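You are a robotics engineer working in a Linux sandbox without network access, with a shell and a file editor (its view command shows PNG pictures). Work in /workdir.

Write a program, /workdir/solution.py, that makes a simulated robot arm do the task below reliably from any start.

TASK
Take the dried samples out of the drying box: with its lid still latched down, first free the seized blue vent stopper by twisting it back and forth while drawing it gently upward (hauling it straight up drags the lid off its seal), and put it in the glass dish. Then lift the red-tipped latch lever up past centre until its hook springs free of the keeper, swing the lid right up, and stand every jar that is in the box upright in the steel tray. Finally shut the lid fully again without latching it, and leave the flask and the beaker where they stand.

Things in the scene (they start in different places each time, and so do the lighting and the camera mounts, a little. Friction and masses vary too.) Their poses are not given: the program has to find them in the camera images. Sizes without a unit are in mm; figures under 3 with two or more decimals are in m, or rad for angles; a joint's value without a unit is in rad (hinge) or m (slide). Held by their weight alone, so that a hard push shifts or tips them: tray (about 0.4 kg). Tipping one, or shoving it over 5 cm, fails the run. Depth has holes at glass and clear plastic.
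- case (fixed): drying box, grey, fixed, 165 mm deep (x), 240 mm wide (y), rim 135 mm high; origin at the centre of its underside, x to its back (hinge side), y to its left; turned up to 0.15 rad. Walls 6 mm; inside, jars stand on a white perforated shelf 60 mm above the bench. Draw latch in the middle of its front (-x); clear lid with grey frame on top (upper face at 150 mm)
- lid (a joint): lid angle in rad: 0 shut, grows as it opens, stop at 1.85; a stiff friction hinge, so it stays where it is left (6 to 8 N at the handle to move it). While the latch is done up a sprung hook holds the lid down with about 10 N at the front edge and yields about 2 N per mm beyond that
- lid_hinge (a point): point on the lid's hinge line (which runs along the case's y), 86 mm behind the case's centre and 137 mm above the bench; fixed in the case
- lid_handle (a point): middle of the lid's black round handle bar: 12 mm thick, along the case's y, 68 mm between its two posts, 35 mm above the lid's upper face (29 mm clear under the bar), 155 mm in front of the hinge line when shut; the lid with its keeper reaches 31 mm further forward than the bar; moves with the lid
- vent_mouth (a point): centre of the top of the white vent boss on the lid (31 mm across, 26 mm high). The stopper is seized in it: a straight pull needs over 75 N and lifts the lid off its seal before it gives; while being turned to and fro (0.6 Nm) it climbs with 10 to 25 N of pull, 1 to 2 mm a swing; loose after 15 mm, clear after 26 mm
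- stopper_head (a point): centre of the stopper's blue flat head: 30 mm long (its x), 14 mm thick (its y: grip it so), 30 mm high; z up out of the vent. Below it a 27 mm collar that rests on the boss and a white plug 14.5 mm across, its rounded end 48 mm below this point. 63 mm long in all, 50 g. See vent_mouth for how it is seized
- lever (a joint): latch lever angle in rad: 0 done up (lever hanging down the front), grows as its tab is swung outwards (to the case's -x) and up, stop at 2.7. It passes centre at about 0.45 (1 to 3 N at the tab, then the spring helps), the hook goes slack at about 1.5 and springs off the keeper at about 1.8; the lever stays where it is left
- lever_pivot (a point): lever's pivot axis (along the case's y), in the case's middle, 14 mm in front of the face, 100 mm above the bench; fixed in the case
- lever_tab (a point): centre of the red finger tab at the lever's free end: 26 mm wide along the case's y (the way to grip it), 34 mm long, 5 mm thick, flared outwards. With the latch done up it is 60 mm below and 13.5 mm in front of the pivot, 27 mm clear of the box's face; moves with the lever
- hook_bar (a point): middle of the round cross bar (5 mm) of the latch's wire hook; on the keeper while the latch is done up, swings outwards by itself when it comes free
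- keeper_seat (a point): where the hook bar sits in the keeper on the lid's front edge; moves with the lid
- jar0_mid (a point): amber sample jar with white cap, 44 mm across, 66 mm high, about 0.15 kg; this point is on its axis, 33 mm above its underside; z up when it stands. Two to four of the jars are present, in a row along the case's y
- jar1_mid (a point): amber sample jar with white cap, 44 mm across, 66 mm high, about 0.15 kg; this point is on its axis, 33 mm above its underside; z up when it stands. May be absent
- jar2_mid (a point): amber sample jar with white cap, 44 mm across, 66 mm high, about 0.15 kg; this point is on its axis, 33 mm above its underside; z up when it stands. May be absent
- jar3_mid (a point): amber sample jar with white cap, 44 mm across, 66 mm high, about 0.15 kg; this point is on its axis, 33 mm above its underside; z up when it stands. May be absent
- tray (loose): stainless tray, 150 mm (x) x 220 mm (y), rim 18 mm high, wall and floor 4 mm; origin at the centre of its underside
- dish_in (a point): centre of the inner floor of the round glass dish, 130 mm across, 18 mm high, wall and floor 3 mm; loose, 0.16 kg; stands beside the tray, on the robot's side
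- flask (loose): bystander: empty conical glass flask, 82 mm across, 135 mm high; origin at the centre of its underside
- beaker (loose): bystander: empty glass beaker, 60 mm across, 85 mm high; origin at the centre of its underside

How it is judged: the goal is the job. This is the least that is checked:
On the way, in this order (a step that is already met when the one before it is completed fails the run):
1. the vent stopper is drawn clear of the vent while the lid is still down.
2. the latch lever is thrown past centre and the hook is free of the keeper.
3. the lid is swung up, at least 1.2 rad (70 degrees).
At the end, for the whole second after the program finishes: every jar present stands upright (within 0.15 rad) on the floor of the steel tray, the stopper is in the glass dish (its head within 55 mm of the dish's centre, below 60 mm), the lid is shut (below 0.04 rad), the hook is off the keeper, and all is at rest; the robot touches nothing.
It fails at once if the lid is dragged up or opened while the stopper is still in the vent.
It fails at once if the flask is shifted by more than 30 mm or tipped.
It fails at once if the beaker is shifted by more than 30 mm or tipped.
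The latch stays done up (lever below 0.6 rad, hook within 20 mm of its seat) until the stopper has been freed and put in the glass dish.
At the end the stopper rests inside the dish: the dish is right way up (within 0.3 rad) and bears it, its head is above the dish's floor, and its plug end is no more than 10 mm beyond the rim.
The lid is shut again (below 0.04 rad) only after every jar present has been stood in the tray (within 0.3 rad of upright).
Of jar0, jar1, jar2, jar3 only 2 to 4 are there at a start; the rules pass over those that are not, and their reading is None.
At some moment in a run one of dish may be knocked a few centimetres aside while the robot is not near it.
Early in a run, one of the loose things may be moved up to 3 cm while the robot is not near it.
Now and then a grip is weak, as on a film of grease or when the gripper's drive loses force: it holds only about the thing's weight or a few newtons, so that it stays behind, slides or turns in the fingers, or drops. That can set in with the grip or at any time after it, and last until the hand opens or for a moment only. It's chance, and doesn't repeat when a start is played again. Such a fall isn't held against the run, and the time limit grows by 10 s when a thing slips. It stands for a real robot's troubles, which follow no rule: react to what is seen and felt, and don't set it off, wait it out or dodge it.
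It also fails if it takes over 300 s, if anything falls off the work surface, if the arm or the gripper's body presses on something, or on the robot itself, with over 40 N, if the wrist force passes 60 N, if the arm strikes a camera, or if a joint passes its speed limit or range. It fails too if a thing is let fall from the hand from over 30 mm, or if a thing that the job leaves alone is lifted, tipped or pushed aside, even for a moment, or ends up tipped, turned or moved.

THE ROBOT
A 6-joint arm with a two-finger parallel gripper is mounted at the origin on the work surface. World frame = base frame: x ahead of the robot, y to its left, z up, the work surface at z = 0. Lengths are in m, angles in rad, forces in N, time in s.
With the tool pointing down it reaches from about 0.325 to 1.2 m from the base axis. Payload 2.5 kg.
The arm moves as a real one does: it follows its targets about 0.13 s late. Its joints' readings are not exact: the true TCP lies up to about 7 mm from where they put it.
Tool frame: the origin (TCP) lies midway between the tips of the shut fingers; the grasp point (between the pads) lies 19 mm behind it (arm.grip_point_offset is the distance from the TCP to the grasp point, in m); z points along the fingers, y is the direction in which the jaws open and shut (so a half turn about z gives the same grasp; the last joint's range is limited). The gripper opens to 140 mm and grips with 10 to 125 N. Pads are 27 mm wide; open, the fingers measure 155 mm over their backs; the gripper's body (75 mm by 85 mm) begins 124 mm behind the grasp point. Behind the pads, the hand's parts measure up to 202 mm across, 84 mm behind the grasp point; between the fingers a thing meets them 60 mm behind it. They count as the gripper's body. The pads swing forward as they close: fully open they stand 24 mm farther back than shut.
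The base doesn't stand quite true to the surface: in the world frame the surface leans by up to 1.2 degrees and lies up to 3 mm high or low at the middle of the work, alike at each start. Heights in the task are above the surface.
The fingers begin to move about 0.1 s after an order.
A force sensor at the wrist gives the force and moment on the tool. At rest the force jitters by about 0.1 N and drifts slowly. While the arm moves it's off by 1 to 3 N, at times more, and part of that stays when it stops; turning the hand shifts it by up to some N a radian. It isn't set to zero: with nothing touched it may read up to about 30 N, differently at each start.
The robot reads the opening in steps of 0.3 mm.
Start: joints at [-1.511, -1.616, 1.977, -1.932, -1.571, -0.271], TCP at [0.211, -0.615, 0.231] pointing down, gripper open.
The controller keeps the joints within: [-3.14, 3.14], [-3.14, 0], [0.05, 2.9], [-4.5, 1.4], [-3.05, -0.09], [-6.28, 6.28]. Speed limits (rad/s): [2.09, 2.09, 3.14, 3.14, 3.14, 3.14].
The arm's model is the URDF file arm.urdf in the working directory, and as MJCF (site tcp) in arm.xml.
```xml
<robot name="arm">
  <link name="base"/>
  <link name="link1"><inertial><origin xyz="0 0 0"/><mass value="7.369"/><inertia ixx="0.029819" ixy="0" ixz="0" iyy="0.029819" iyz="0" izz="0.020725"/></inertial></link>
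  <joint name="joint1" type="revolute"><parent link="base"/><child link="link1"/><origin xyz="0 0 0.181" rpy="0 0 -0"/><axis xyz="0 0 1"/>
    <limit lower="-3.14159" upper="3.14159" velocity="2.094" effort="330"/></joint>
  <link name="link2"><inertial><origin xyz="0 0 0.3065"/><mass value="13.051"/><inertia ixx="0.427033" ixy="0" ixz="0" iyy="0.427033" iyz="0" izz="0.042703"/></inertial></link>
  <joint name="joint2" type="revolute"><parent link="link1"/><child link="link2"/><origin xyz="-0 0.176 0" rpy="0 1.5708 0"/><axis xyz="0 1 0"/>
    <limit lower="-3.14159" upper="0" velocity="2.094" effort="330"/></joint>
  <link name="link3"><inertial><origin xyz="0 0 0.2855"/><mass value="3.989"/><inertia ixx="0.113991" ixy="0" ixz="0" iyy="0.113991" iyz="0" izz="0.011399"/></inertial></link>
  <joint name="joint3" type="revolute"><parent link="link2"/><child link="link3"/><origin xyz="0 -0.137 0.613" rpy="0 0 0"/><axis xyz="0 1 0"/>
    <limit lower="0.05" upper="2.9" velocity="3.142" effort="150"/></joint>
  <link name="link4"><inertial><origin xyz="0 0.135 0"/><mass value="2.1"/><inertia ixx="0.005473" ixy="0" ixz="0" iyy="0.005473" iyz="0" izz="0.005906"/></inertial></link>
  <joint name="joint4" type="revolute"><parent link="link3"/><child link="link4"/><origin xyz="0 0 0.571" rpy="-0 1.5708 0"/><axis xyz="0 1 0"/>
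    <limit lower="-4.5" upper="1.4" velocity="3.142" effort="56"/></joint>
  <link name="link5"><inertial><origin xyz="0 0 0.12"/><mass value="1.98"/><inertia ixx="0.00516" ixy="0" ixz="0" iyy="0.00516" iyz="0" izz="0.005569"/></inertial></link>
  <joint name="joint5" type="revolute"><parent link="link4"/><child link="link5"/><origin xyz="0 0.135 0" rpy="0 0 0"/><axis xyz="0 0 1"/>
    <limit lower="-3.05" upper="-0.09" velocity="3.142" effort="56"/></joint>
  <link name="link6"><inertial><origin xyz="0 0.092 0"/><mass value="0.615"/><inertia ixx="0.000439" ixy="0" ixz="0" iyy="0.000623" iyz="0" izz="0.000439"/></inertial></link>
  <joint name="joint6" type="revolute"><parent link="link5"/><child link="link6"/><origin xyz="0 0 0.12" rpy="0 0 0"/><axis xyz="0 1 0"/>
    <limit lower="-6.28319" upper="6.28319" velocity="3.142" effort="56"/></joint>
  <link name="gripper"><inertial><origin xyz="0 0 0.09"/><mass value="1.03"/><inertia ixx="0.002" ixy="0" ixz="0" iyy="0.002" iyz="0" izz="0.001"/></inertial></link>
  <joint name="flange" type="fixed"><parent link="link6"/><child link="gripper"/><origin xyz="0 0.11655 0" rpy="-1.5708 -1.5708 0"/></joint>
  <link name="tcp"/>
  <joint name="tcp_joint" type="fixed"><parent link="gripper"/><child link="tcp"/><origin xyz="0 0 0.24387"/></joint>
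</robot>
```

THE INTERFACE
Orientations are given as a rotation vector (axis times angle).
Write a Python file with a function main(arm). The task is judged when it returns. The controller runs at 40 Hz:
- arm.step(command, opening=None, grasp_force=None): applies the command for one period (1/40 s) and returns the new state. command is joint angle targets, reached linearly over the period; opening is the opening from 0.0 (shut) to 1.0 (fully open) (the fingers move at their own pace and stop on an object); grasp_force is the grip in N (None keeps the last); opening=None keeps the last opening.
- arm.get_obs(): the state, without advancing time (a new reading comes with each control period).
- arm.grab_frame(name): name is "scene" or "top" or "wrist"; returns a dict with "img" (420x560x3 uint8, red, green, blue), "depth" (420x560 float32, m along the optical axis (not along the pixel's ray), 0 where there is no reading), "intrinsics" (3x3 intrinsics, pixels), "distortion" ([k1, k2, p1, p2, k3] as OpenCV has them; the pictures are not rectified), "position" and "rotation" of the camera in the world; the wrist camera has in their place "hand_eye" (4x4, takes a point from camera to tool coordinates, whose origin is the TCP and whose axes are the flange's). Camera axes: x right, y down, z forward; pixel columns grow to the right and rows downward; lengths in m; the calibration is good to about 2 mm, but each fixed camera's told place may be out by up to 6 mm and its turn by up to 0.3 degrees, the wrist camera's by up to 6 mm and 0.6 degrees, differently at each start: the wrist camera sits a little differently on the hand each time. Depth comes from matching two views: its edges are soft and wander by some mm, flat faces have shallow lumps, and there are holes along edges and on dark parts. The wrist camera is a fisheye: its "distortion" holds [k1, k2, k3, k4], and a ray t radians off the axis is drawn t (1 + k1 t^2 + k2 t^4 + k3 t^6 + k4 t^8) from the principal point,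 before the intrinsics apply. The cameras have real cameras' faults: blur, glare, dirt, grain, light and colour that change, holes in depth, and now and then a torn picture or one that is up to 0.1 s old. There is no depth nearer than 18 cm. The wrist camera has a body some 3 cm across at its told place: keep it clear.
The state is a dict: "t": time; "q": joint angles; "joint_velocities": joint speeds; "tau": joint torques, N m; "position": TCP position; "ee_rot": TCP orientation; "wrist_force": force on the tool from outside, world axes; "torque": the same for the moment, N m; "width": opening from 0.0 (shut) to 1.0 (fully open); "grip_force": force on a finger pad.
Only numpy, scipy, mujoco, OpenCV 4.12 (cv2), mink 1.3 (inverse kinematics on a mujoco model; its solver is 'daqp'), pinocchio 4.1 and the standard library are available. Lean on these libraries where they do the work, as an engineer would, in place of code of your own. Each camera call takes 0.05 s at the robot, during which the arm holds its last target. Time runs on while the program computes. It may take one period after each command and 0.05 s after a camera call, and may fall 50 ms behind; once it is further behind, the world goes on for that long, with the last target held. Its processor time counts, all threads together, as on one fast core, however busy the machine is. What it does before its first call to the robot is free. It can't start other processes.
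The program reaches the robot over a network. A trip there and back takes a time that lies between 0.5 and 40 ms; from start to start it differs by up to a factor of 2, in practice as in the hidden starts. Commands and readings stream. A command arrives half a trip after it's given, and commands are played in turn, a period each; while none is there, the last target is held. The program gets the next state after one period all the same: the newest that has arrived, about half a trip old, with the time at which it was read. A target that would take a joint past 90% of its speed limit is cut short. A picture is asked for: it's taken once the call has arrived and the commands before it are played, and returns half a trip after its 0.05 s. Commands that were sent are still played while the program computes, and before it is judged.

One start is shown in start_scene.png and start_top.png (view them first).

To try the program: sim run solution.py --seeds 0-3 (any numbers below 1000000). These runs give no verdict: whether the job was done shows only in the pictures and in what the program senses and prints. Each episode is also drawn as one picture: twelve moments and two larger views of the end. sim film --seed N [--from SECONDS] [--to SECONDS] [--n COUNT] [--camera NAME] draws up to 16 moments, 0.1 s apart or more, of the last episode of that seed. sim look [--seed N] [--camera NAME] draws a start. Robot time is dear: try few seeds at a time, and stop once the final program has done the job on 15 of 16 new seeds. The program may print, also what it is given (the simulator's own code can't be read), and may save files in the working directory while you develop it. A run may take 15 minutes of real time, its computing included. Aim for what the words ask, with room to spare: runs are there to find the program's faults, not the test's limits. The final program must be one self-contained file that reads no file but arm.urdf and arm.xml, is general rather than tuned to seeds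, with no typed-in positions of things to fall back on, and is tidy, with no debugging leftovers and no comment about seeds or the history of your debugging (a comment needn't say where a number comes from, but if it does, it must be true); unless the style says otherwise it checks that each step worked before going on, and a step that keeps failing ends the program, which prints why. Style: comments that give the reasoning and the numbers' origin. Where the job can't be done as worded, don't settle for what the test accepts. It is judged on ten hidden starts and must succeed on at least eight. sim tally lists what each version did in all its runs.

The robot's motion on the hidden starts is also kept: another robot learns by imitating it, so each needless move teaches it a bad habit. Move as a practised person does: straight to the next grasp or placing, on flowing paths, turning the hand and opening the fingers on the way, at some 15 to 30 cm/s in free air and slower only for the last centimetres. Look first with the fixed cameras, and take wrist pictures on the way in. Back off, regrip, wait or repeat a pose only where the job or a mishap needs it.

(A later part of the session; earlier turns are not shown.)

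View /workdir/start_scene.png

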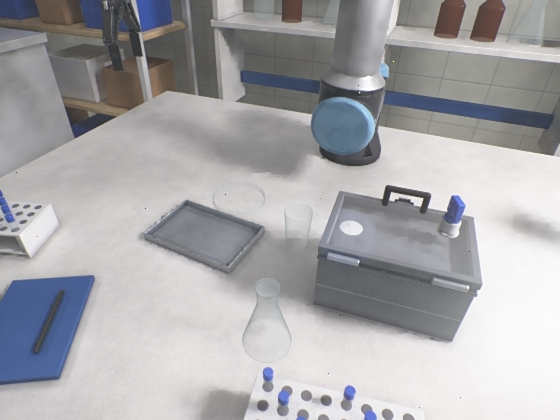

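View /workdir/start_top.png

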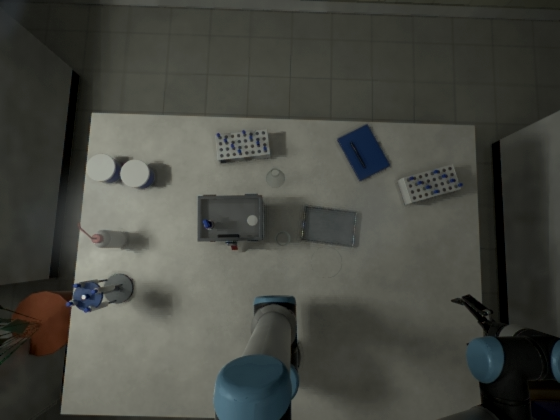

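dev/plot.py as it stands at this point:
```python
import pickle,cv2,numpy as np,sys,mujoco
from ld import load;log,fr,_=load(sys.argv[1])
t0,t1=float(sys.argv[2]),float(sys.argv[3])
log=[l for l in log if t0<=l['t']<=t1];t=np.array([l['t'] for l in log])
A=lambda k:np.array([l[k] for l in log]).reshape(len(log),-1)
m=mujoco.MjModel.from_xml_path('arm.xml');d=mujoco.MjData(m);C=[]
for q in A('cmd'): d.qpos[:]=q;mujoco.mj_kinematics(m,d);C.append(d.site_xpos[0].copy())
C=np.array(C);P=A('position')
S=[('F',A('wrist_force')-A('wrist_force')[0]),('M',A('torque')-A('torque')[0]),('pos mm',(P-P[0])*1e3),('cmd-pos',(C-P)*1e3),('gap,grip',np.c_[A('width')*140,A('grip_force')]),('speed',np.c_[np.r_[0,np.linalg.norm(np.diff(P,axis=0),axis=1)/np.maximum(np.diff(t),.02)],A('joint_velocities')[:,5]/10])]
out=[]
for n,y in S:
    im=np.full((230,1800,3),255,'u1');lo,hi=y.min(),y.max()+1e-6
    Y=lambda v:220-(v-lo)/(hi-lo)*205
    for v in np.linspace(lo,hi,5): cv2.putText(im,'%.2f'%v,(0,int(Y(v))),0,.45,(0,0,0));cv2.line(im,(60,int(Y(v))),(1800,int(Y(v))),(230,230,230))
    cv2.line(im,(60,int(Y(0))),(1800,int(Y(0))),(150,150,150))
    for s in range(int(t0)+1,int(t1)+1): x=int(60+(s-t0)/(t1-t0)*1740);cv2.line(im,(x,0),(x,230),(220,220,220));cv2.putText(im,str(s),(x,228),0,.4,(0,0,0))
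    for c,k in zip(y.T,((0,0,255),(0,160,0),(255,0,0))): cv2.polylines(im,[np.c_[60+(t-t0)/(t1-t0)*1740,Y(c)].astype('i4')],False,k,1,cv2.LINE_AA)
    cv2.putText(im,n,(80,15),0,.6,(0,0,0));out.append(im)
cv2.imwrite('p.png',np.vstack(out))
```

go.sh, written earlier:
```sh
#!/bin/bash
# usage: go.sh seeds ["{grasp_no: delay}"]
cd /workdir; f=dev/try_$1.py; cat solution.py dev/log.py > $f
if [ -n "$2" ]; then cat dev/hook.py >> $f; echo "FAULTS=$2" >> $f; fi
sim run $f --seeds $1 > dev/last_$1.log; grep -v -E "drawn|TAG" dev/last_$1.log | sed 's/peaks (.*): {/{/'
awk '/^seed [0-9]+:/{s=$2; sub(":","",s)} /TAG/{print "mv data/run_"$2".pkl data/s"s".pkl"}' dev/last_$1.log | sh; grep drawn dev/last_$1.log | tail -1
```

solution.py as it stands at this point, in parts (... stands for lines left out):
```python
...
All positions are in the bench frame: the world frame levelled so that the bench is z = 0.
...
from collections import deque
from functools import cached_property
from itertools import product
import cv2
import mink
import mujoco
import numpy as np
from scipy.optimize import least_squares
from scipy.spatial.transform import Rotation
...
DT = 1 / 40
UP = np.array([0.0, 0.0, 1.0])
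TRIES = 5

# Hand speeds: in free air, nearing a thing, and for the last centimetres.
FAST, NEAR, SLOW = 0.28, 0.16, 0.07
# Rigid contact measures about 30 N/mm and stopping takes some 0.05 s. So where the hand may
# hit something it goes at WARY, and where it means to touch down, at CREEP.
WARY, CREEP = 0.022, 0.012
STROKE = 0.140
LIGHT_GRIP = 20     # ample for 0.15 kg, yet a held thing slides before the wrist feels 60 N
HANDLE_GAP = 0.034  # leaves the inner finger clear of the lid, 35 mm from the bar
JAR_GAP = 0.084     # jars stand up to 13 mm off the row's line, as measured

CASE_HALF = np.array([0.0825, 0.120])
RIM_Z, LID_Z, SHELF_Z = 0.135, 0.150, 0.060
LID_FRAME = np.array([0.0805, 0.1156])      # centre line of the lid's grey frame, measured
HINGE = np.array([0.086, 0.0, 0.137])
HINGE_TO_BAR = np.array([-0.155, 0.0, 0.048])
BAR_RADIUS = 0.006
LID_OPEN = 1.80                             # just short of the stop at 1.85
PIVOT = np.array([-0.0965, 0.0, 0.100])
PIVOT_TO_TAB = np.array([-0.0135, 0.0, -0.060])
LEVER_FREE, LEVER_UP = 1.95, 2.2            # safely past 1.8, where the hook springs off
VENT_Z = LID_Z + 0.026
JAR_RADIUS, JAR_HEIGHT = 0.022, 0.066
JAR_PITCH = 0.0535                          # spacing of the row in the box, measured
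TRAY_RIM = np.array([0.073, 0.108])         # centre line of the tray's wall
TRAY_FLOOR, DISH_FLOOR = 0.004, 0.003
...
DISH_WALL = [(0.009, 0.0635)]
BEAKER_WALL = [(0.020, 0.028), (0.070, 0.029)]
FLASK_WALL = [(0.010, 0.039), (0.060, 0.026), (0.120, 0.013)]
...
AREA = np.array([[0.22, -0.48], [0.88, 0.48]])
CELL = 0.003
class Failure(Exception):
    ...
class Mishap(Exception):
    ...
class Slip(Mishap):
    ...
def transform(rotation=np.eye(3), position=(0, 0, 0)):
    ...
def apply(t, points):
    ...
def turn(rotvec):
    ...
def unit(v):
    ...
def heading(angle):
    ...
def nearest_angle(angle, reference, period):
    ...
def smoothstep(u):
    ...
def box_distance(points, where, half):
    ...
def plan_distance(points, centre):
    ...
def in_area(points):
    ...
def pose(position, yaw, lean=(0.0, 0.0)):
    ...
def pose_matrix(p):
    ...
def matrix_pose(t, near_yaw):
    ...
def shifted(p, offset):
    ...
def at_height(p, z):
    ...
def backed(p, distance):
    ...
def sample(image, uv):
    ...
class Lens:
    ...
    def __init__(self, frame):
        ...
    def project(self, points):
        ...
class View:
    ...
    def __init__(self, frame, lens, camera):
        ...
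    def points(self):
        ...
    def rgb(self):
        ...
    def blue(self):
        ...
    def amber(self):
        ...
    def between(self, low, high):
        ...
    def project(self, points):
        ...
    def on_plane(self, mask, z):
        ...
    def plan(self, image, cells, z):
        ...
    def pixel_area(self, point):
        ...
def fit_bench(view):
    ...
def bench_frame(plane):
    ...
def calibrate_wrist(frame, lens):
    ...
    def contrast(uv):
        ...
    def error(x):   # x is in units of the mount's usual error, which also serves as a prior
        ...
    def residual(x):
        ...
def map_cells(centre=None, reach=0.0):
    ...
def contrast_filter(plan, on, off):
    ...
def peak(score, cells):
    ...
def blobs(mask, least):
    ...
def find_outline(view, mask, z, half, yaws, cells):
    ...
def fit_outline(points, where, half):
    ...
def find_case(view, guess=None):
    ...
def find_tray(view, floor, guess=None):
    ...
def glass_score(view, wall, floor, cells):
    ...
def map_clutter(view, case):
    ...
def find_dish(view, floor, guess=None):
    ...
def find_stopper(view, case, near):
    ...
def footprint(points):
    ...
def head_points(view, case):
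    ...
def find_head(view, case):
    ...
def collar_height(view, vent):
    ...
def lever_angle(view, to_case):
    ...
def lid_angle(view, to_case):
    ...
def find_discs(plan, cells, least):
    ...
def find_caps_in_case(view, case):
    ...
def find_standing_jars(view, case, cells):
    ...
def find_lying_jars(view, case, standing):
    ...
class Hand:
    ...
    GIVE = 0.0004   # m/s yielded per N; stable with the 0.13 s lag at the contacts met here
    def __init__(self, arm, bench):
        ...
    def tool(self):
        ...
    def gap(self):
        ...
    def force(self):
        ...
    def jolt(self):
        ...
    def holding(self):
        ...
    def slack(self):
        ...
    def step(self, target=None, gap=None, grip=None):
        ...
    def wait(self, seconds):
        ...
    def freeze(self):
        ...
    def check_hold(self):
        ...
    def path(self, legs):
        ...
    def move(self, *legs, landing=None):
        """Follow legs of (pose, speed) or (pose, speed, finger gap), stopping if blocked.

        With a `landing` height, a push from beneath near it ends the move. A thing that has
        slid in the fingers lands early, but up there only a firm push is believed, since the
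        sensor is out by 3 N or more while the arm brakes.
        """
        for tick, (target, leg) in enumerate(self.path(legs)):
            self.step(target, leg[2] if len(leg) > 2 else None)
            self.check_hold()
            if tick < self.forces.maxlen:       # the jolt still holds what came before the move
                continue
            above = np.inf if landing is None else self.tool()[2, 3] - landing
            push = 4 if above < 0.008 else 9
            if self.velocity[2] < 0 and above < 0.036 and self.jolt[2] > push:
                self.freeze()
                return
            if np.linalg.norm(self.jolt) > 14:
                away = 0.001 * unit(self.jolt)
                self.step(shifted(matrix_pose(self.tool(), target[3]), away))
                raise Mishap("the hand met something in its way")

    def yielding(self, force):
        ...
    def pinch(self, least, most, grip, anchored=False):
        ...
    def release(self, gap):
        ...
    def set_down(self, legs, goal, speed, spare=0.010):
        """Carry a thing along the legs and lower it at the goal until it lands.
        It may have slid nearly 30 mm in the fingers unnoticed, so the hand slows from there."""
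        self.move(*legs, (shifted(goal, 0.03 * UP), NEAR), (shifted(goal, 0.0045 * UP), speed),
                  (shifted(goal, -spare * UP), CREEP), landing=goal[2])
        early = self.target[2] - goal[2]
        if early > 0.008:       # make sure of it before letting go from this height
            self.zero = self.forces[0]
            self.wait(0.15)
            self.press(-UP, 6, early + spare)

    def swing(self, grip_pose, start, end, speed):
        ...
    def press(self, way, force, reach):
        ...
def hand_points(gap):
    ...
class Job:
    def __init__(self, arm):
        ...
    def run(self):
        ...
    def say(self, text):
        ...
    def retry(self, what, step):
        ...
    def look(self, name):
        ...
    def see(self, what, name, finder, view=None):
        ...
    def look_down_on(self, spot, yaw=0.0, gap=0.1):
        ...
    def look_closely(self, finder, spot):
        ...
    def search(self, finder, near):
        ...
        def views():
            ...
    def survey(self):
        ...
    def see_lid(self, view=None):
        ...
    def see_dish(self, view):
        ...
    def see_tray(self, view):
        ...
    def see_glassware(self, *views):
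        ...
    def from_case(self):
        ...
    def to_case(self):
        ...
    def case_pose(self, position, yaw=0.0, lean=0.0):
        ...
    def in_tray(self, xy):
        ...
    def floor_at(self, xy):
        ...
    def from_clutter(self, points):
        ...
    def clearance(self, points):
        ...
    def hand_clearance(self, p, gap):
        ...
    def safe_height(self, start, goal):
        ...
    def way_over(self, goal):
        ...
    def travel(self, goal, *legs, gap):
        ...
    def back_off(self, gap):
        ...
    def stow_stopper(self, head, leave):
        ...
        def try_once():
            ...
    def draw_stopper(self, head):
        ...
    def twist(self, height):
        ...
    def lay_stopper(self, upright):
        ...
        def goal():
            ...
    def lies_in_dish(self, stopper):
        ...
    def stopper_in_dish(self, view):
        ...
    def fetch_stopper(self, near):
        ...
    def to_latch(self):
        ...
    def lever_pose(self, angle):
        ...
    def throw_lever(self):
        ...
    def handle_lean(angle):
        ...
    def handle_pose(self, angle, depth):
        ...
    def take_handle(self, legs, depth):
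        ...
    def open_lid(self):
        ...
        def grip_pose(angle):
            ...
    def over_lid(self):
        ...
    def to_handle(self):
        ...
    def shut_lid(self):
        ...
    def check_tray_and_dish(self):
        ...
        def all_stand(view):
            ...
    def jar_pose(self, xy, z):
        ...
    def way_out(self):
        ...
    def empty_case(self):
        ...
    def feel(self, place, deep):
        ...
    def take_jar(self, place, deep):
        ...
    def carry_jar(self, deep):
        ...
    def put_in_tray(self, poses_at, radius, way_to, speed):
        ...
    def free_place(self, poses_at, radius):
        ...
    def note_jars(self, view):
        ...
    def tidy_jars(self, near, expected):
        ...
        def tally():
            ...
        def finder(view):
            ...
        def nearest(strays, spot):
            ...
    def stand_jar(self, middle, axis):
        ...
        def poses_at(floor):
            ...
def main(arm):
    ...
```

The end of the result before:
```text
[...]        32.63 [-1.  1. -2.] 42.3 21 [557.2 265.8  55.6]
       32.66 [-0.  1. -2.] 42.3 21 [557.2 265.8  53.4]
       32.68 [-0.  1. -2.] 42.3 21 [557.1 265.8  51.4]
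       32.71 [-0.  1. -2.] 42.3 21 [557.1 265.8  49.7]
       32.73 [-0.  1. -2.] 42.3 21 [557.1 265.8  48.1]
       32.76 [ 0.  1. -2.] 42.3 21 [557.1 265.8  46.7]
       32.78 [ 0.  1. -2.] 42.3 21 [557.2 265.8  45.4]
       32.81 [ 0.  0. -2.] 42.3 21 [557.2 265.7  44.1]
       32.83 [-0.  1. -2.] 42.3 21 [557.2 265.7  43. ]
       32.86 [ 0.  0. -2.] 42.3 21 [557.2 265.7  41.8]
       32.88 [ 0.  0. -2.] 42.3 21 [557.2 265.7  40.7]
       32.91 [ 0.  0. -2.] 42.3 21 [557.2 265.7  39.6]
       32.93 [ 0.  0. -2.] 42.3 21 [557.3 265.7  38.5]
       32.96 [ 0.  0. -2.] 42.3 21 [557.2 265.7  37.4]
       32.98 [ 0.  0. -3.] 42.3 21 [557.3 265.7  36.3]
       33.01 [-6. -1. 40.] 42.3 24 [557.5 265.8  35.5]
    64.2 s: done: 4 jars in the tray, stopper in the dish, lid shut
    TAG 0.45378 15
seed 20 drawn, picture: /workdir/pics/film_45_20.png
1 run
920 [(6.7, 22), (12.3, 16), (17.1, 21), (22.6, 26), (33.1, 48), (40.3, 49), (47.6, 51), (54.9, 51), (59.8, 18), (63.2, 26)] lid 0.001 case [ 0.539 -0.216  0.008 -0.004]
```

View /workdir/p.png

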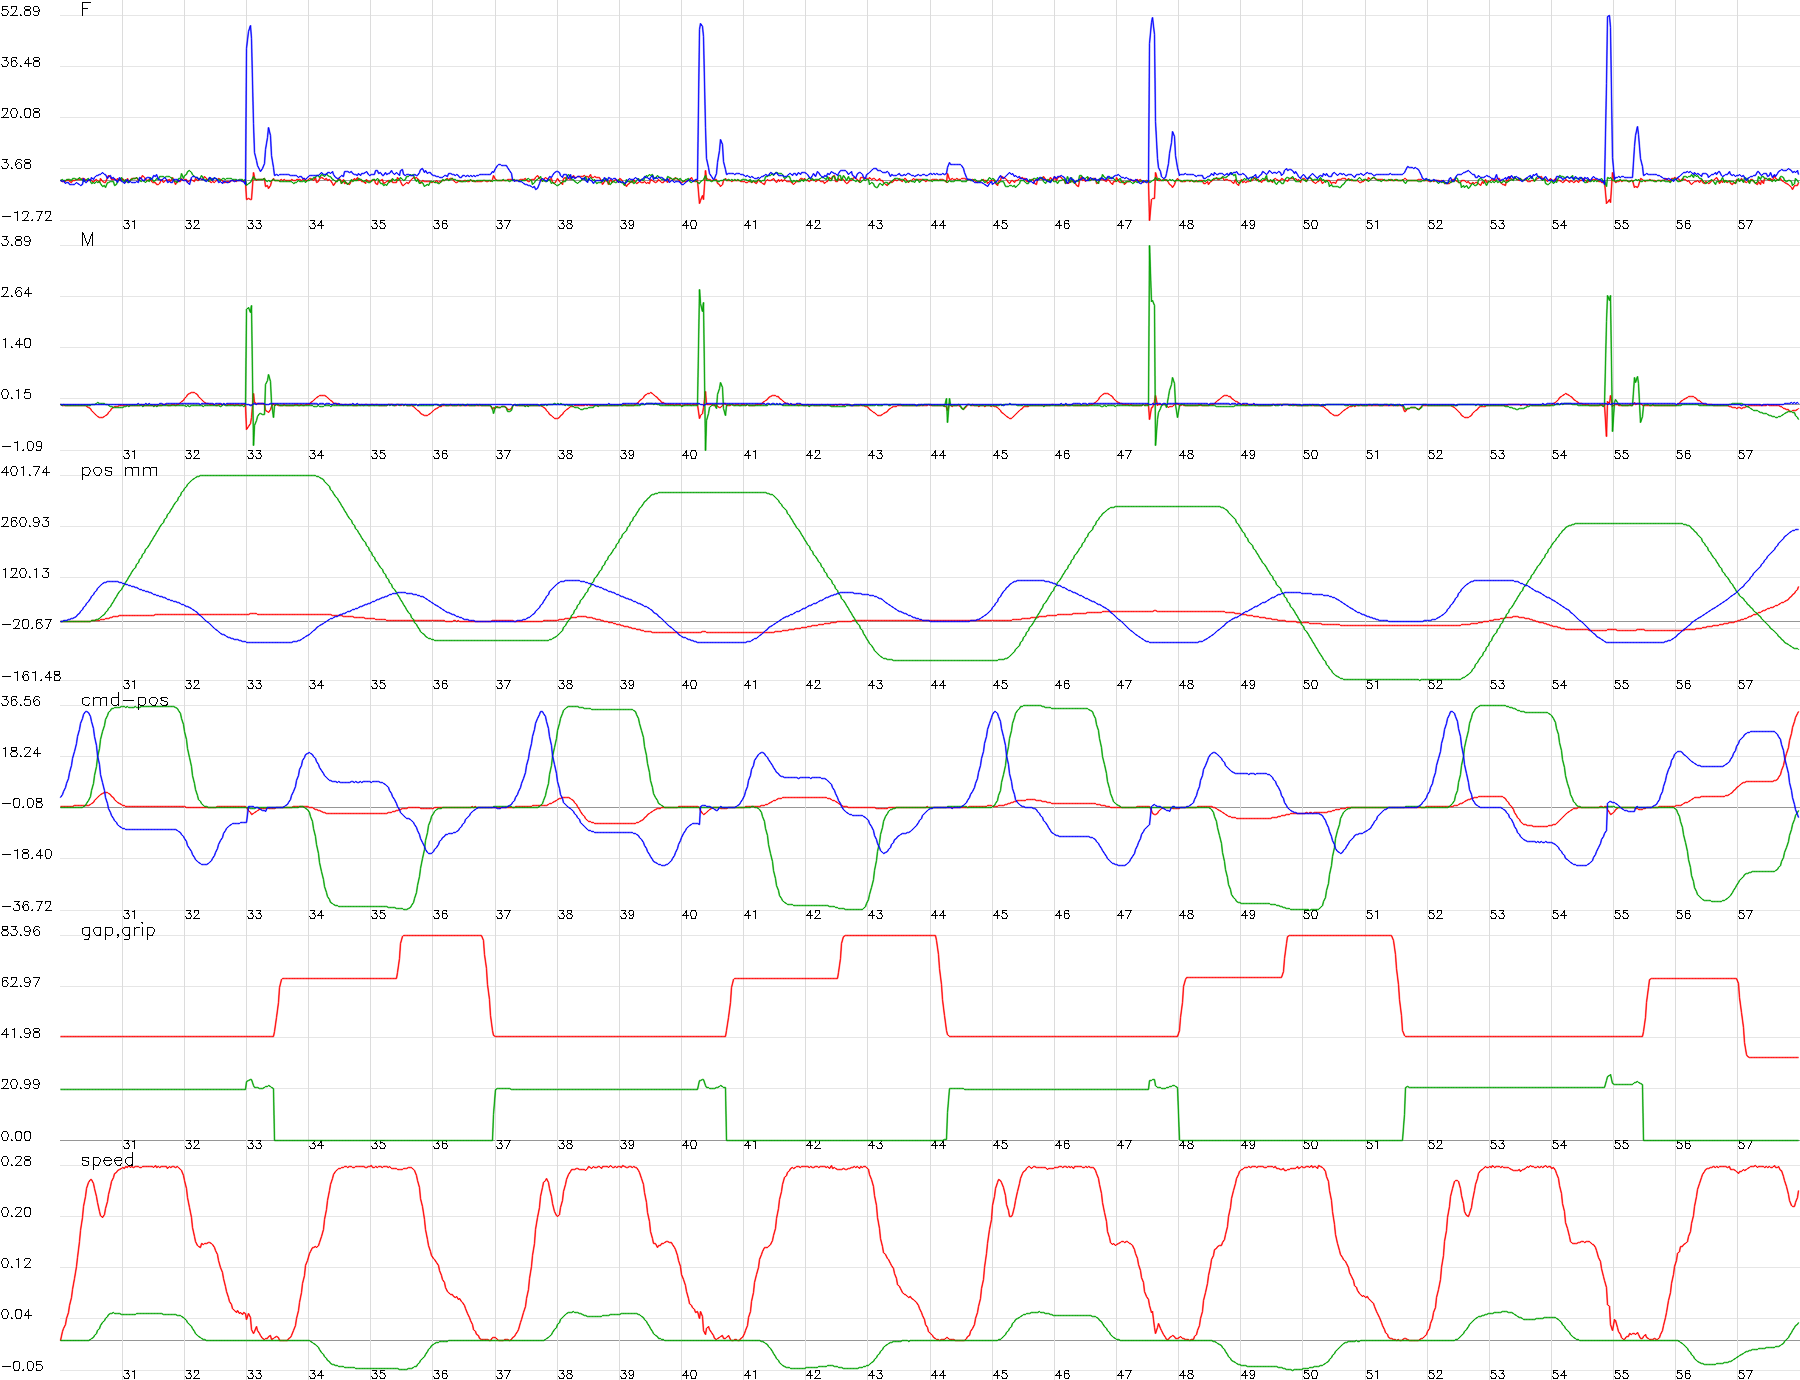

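```bash
cd /workdir && python - <<'E'
s=open('solution.py').read()
def rep(a,b):
    global s
    assert s.count(a)==1,(s.count(a),a)
    s=s.replace(b if 0 else a,b)
rep('''        """Carry a thing along the legs and lower it at the goal until it lands.
        It may have slid nearly 30 mm in the fingers unnoticed, so the hand slows from there."""
        self.move(*legs, (shifted(goal, 0.03 * UP), NEAR),''','''        """Carry a thing along the legs and lower it at the goal until it lands."""
        self.move(*legs, (shifted(goal, 0.025 * UP), NEAR),''')
rep('''            2 * WARY)''','''            SLOW)''')
rep('''LIGHT_GRIP = 20     # ample for 0.15 kg, yet a held thing slides before the wrist feels 60 N
''','''# A jar slides in the pads at 2.5 times the grip (measured). So this is ample for its 1.5 N,
# yet it gives way well before the wrist feels 60 N if it lands earlier than expected.
LIGHT_GRIP = 15
''')
open('solution.py','w').write(s)
E
dev/go.sh 11 "{5:0.95}"
```

```text
seed 11: ran (48.23 s, 0.57 s of it while the program computed)
  {'wrist_N': 18.84, 'joint_speed': 0.58}
  printed:
    42.8 s: INJECT [0.545 0.274 0.191]
    43.5 s: carrying a jar: it slipped out of the fingers
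    46.2 s: reaching into the case: the hand met something in its way
    Stopped: the hand met something in its way
1 run
seed 11 drawn, picture: /workdir/pics/film_46_11.png
```

View /workdir/pics/film_46_11.png

```bash
cd /workdir && python dev/plot.py 11 41 48; sim film --seed 11 --from 42.6 --to 47 --n 16 --camera wrist
```

View /workdir/p.png

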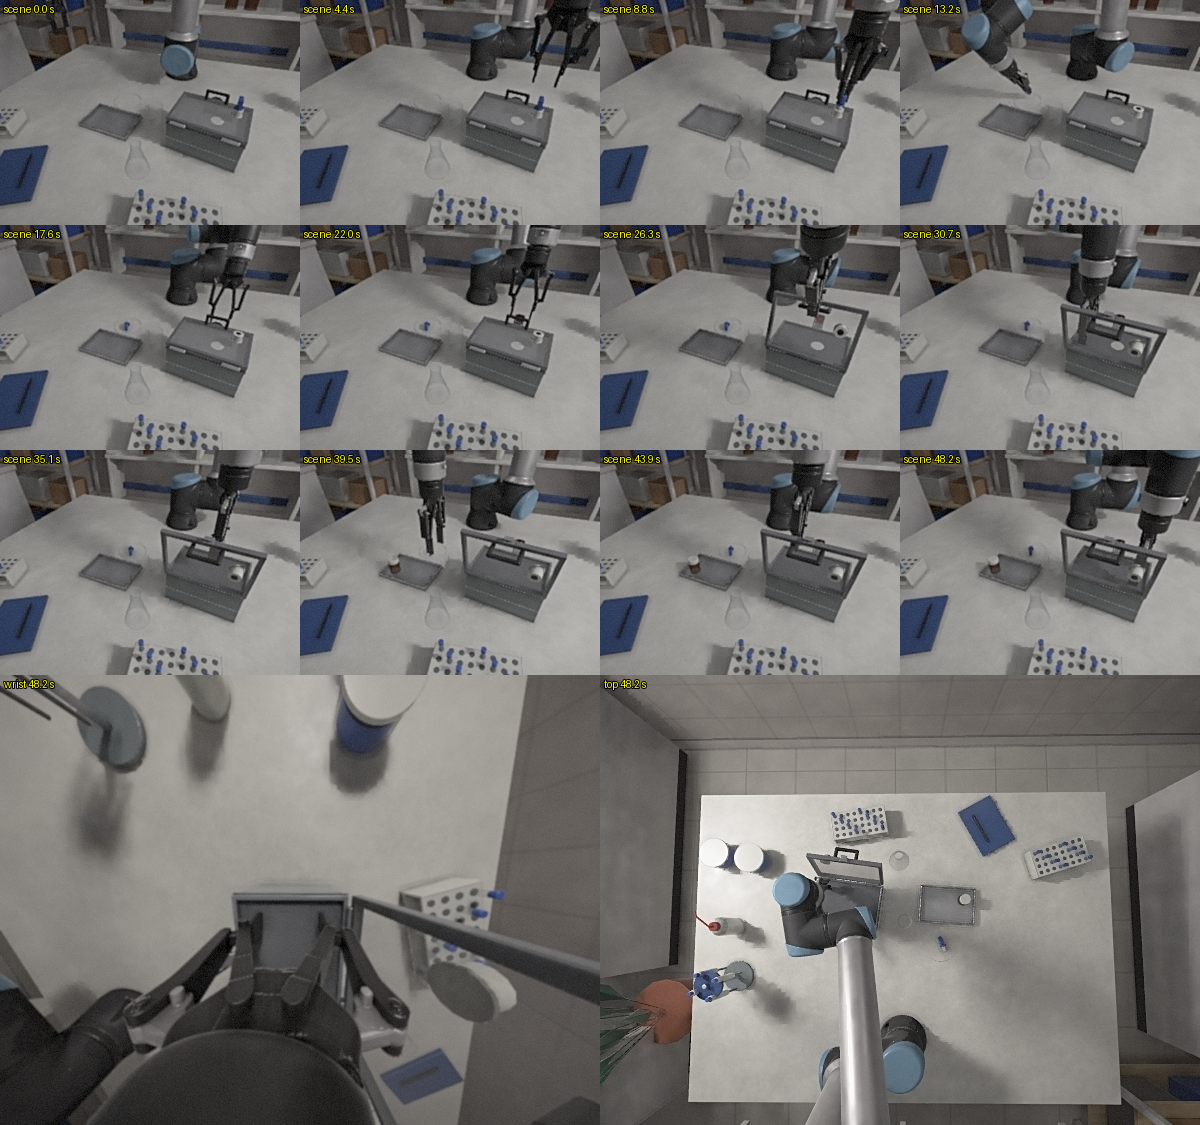

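```text
picture: /workdir/pics/part_7_11.png
```

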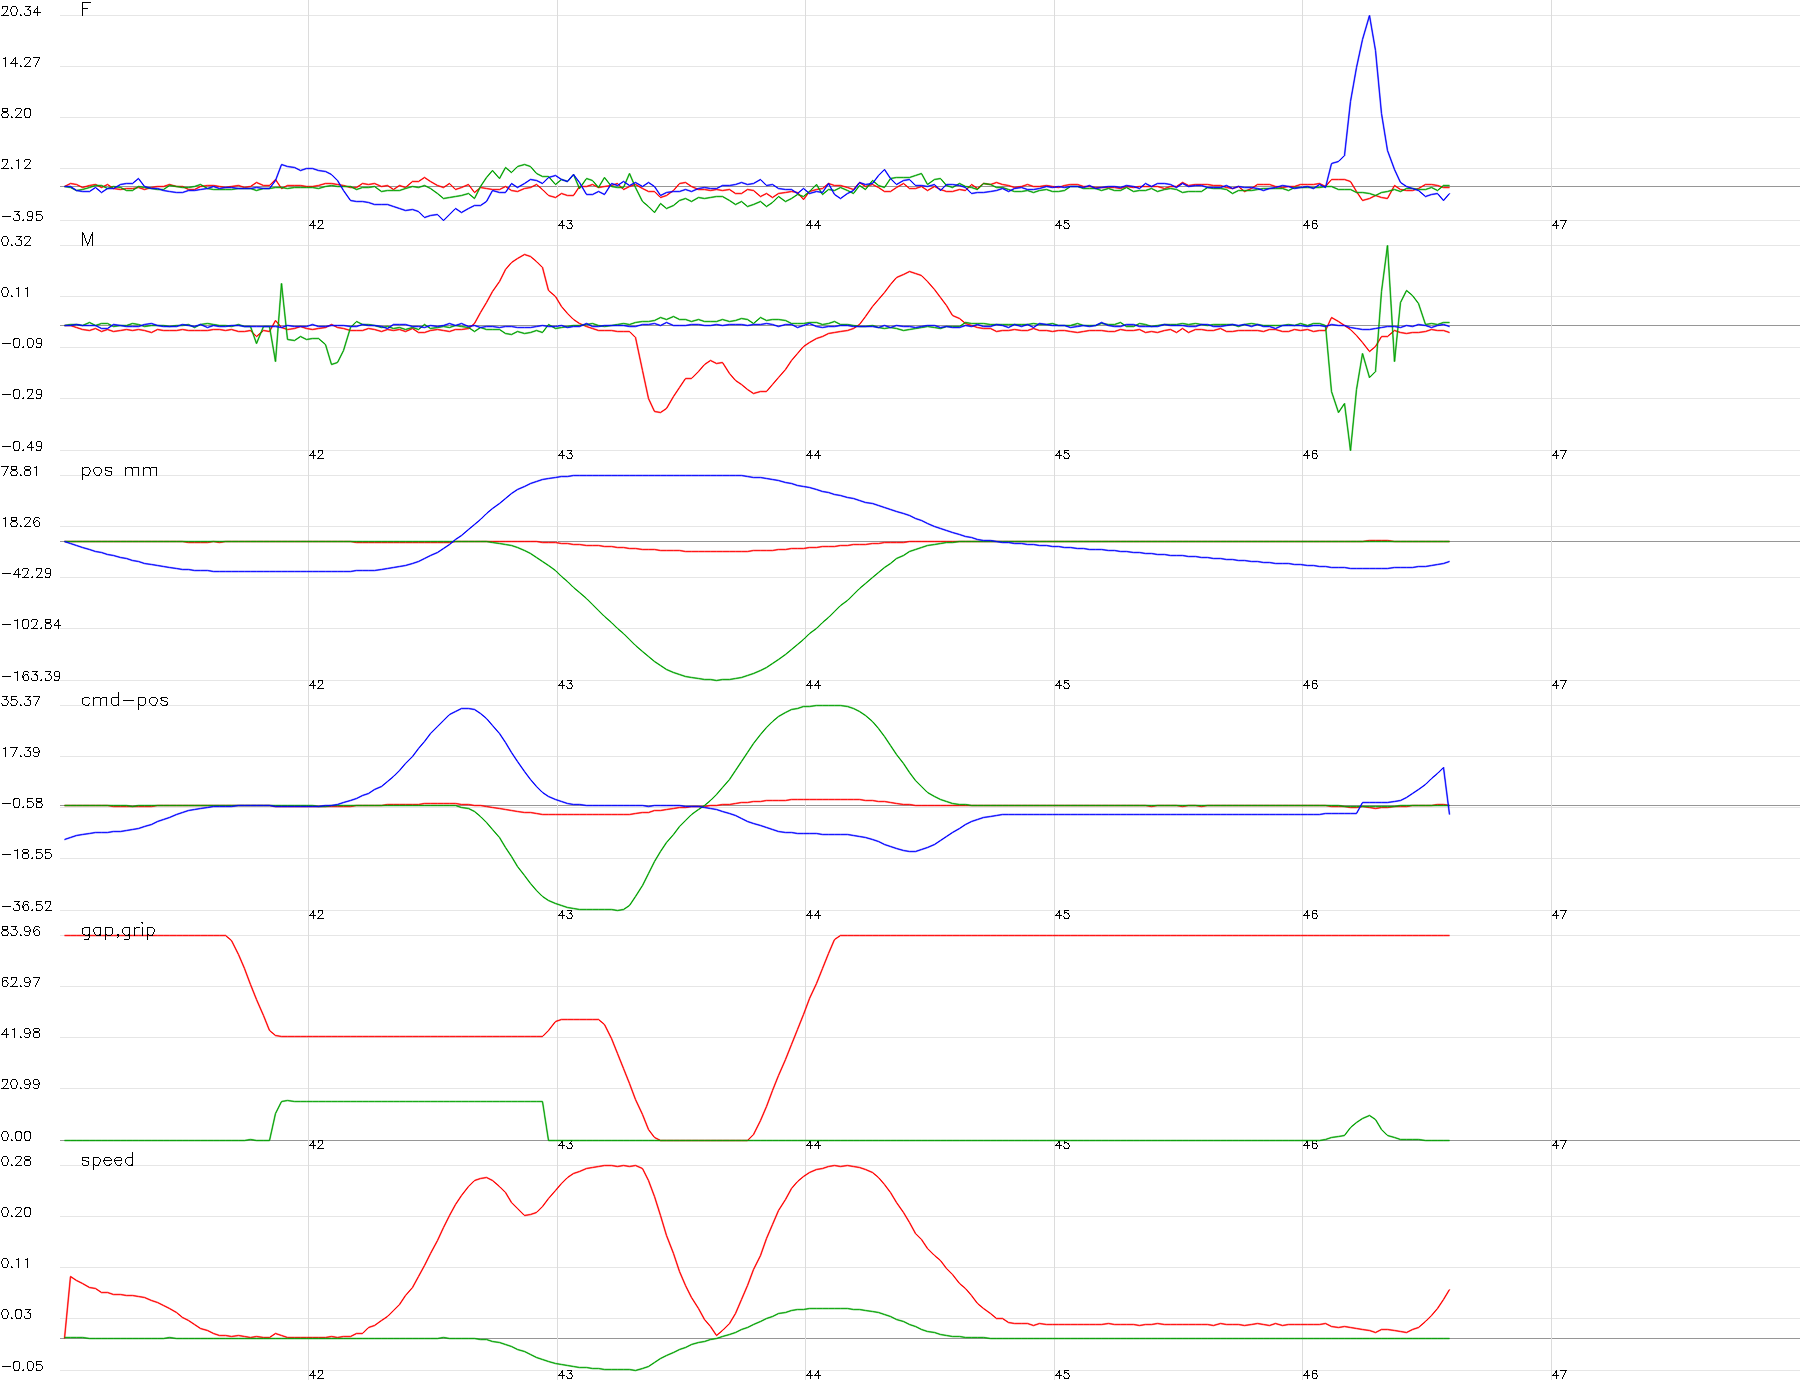

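```bash
cd /workdir && python - <<'E'
s=open('solution.py').read()
def rep(a,b):
    global s
    assert s.count(a)==1,(s.count(a),a)
    s=s.replace(a,b)
rep('''            if np.linalg.norm(self.jolt) > 14:
''','''            growing = np.linalg.norm(self.force) > np.linalg.norm(self.force - self.jolt)
            if growing and np.linalg.norm(self.jolt) > 14:      # not just a contact easing off
''')
open('solution.py','w').write(s)
E
dev/go.sh 11 "{5:0.95}"
```

```text
seed 11: ran (116.77 s, 0.94 s of it while the program computed)
  {'wrist_N': 22.92, 'joint_speed': 0.62}
  printed:
    42.8 s: INJECT [0.545 0.274 0.191]
    43.4 s: carrying a jar: it slipped out of the fingers
    46.1 s: reaching into the case: the hand met something in its way
    114.8 s: done: 2 jars in the tray, stopper in the dish, lid shut
1 run
seed 11 drawn, picture: /workdir/pics/film_47_11.png
```

View /workdir/pics/film_47_11.png

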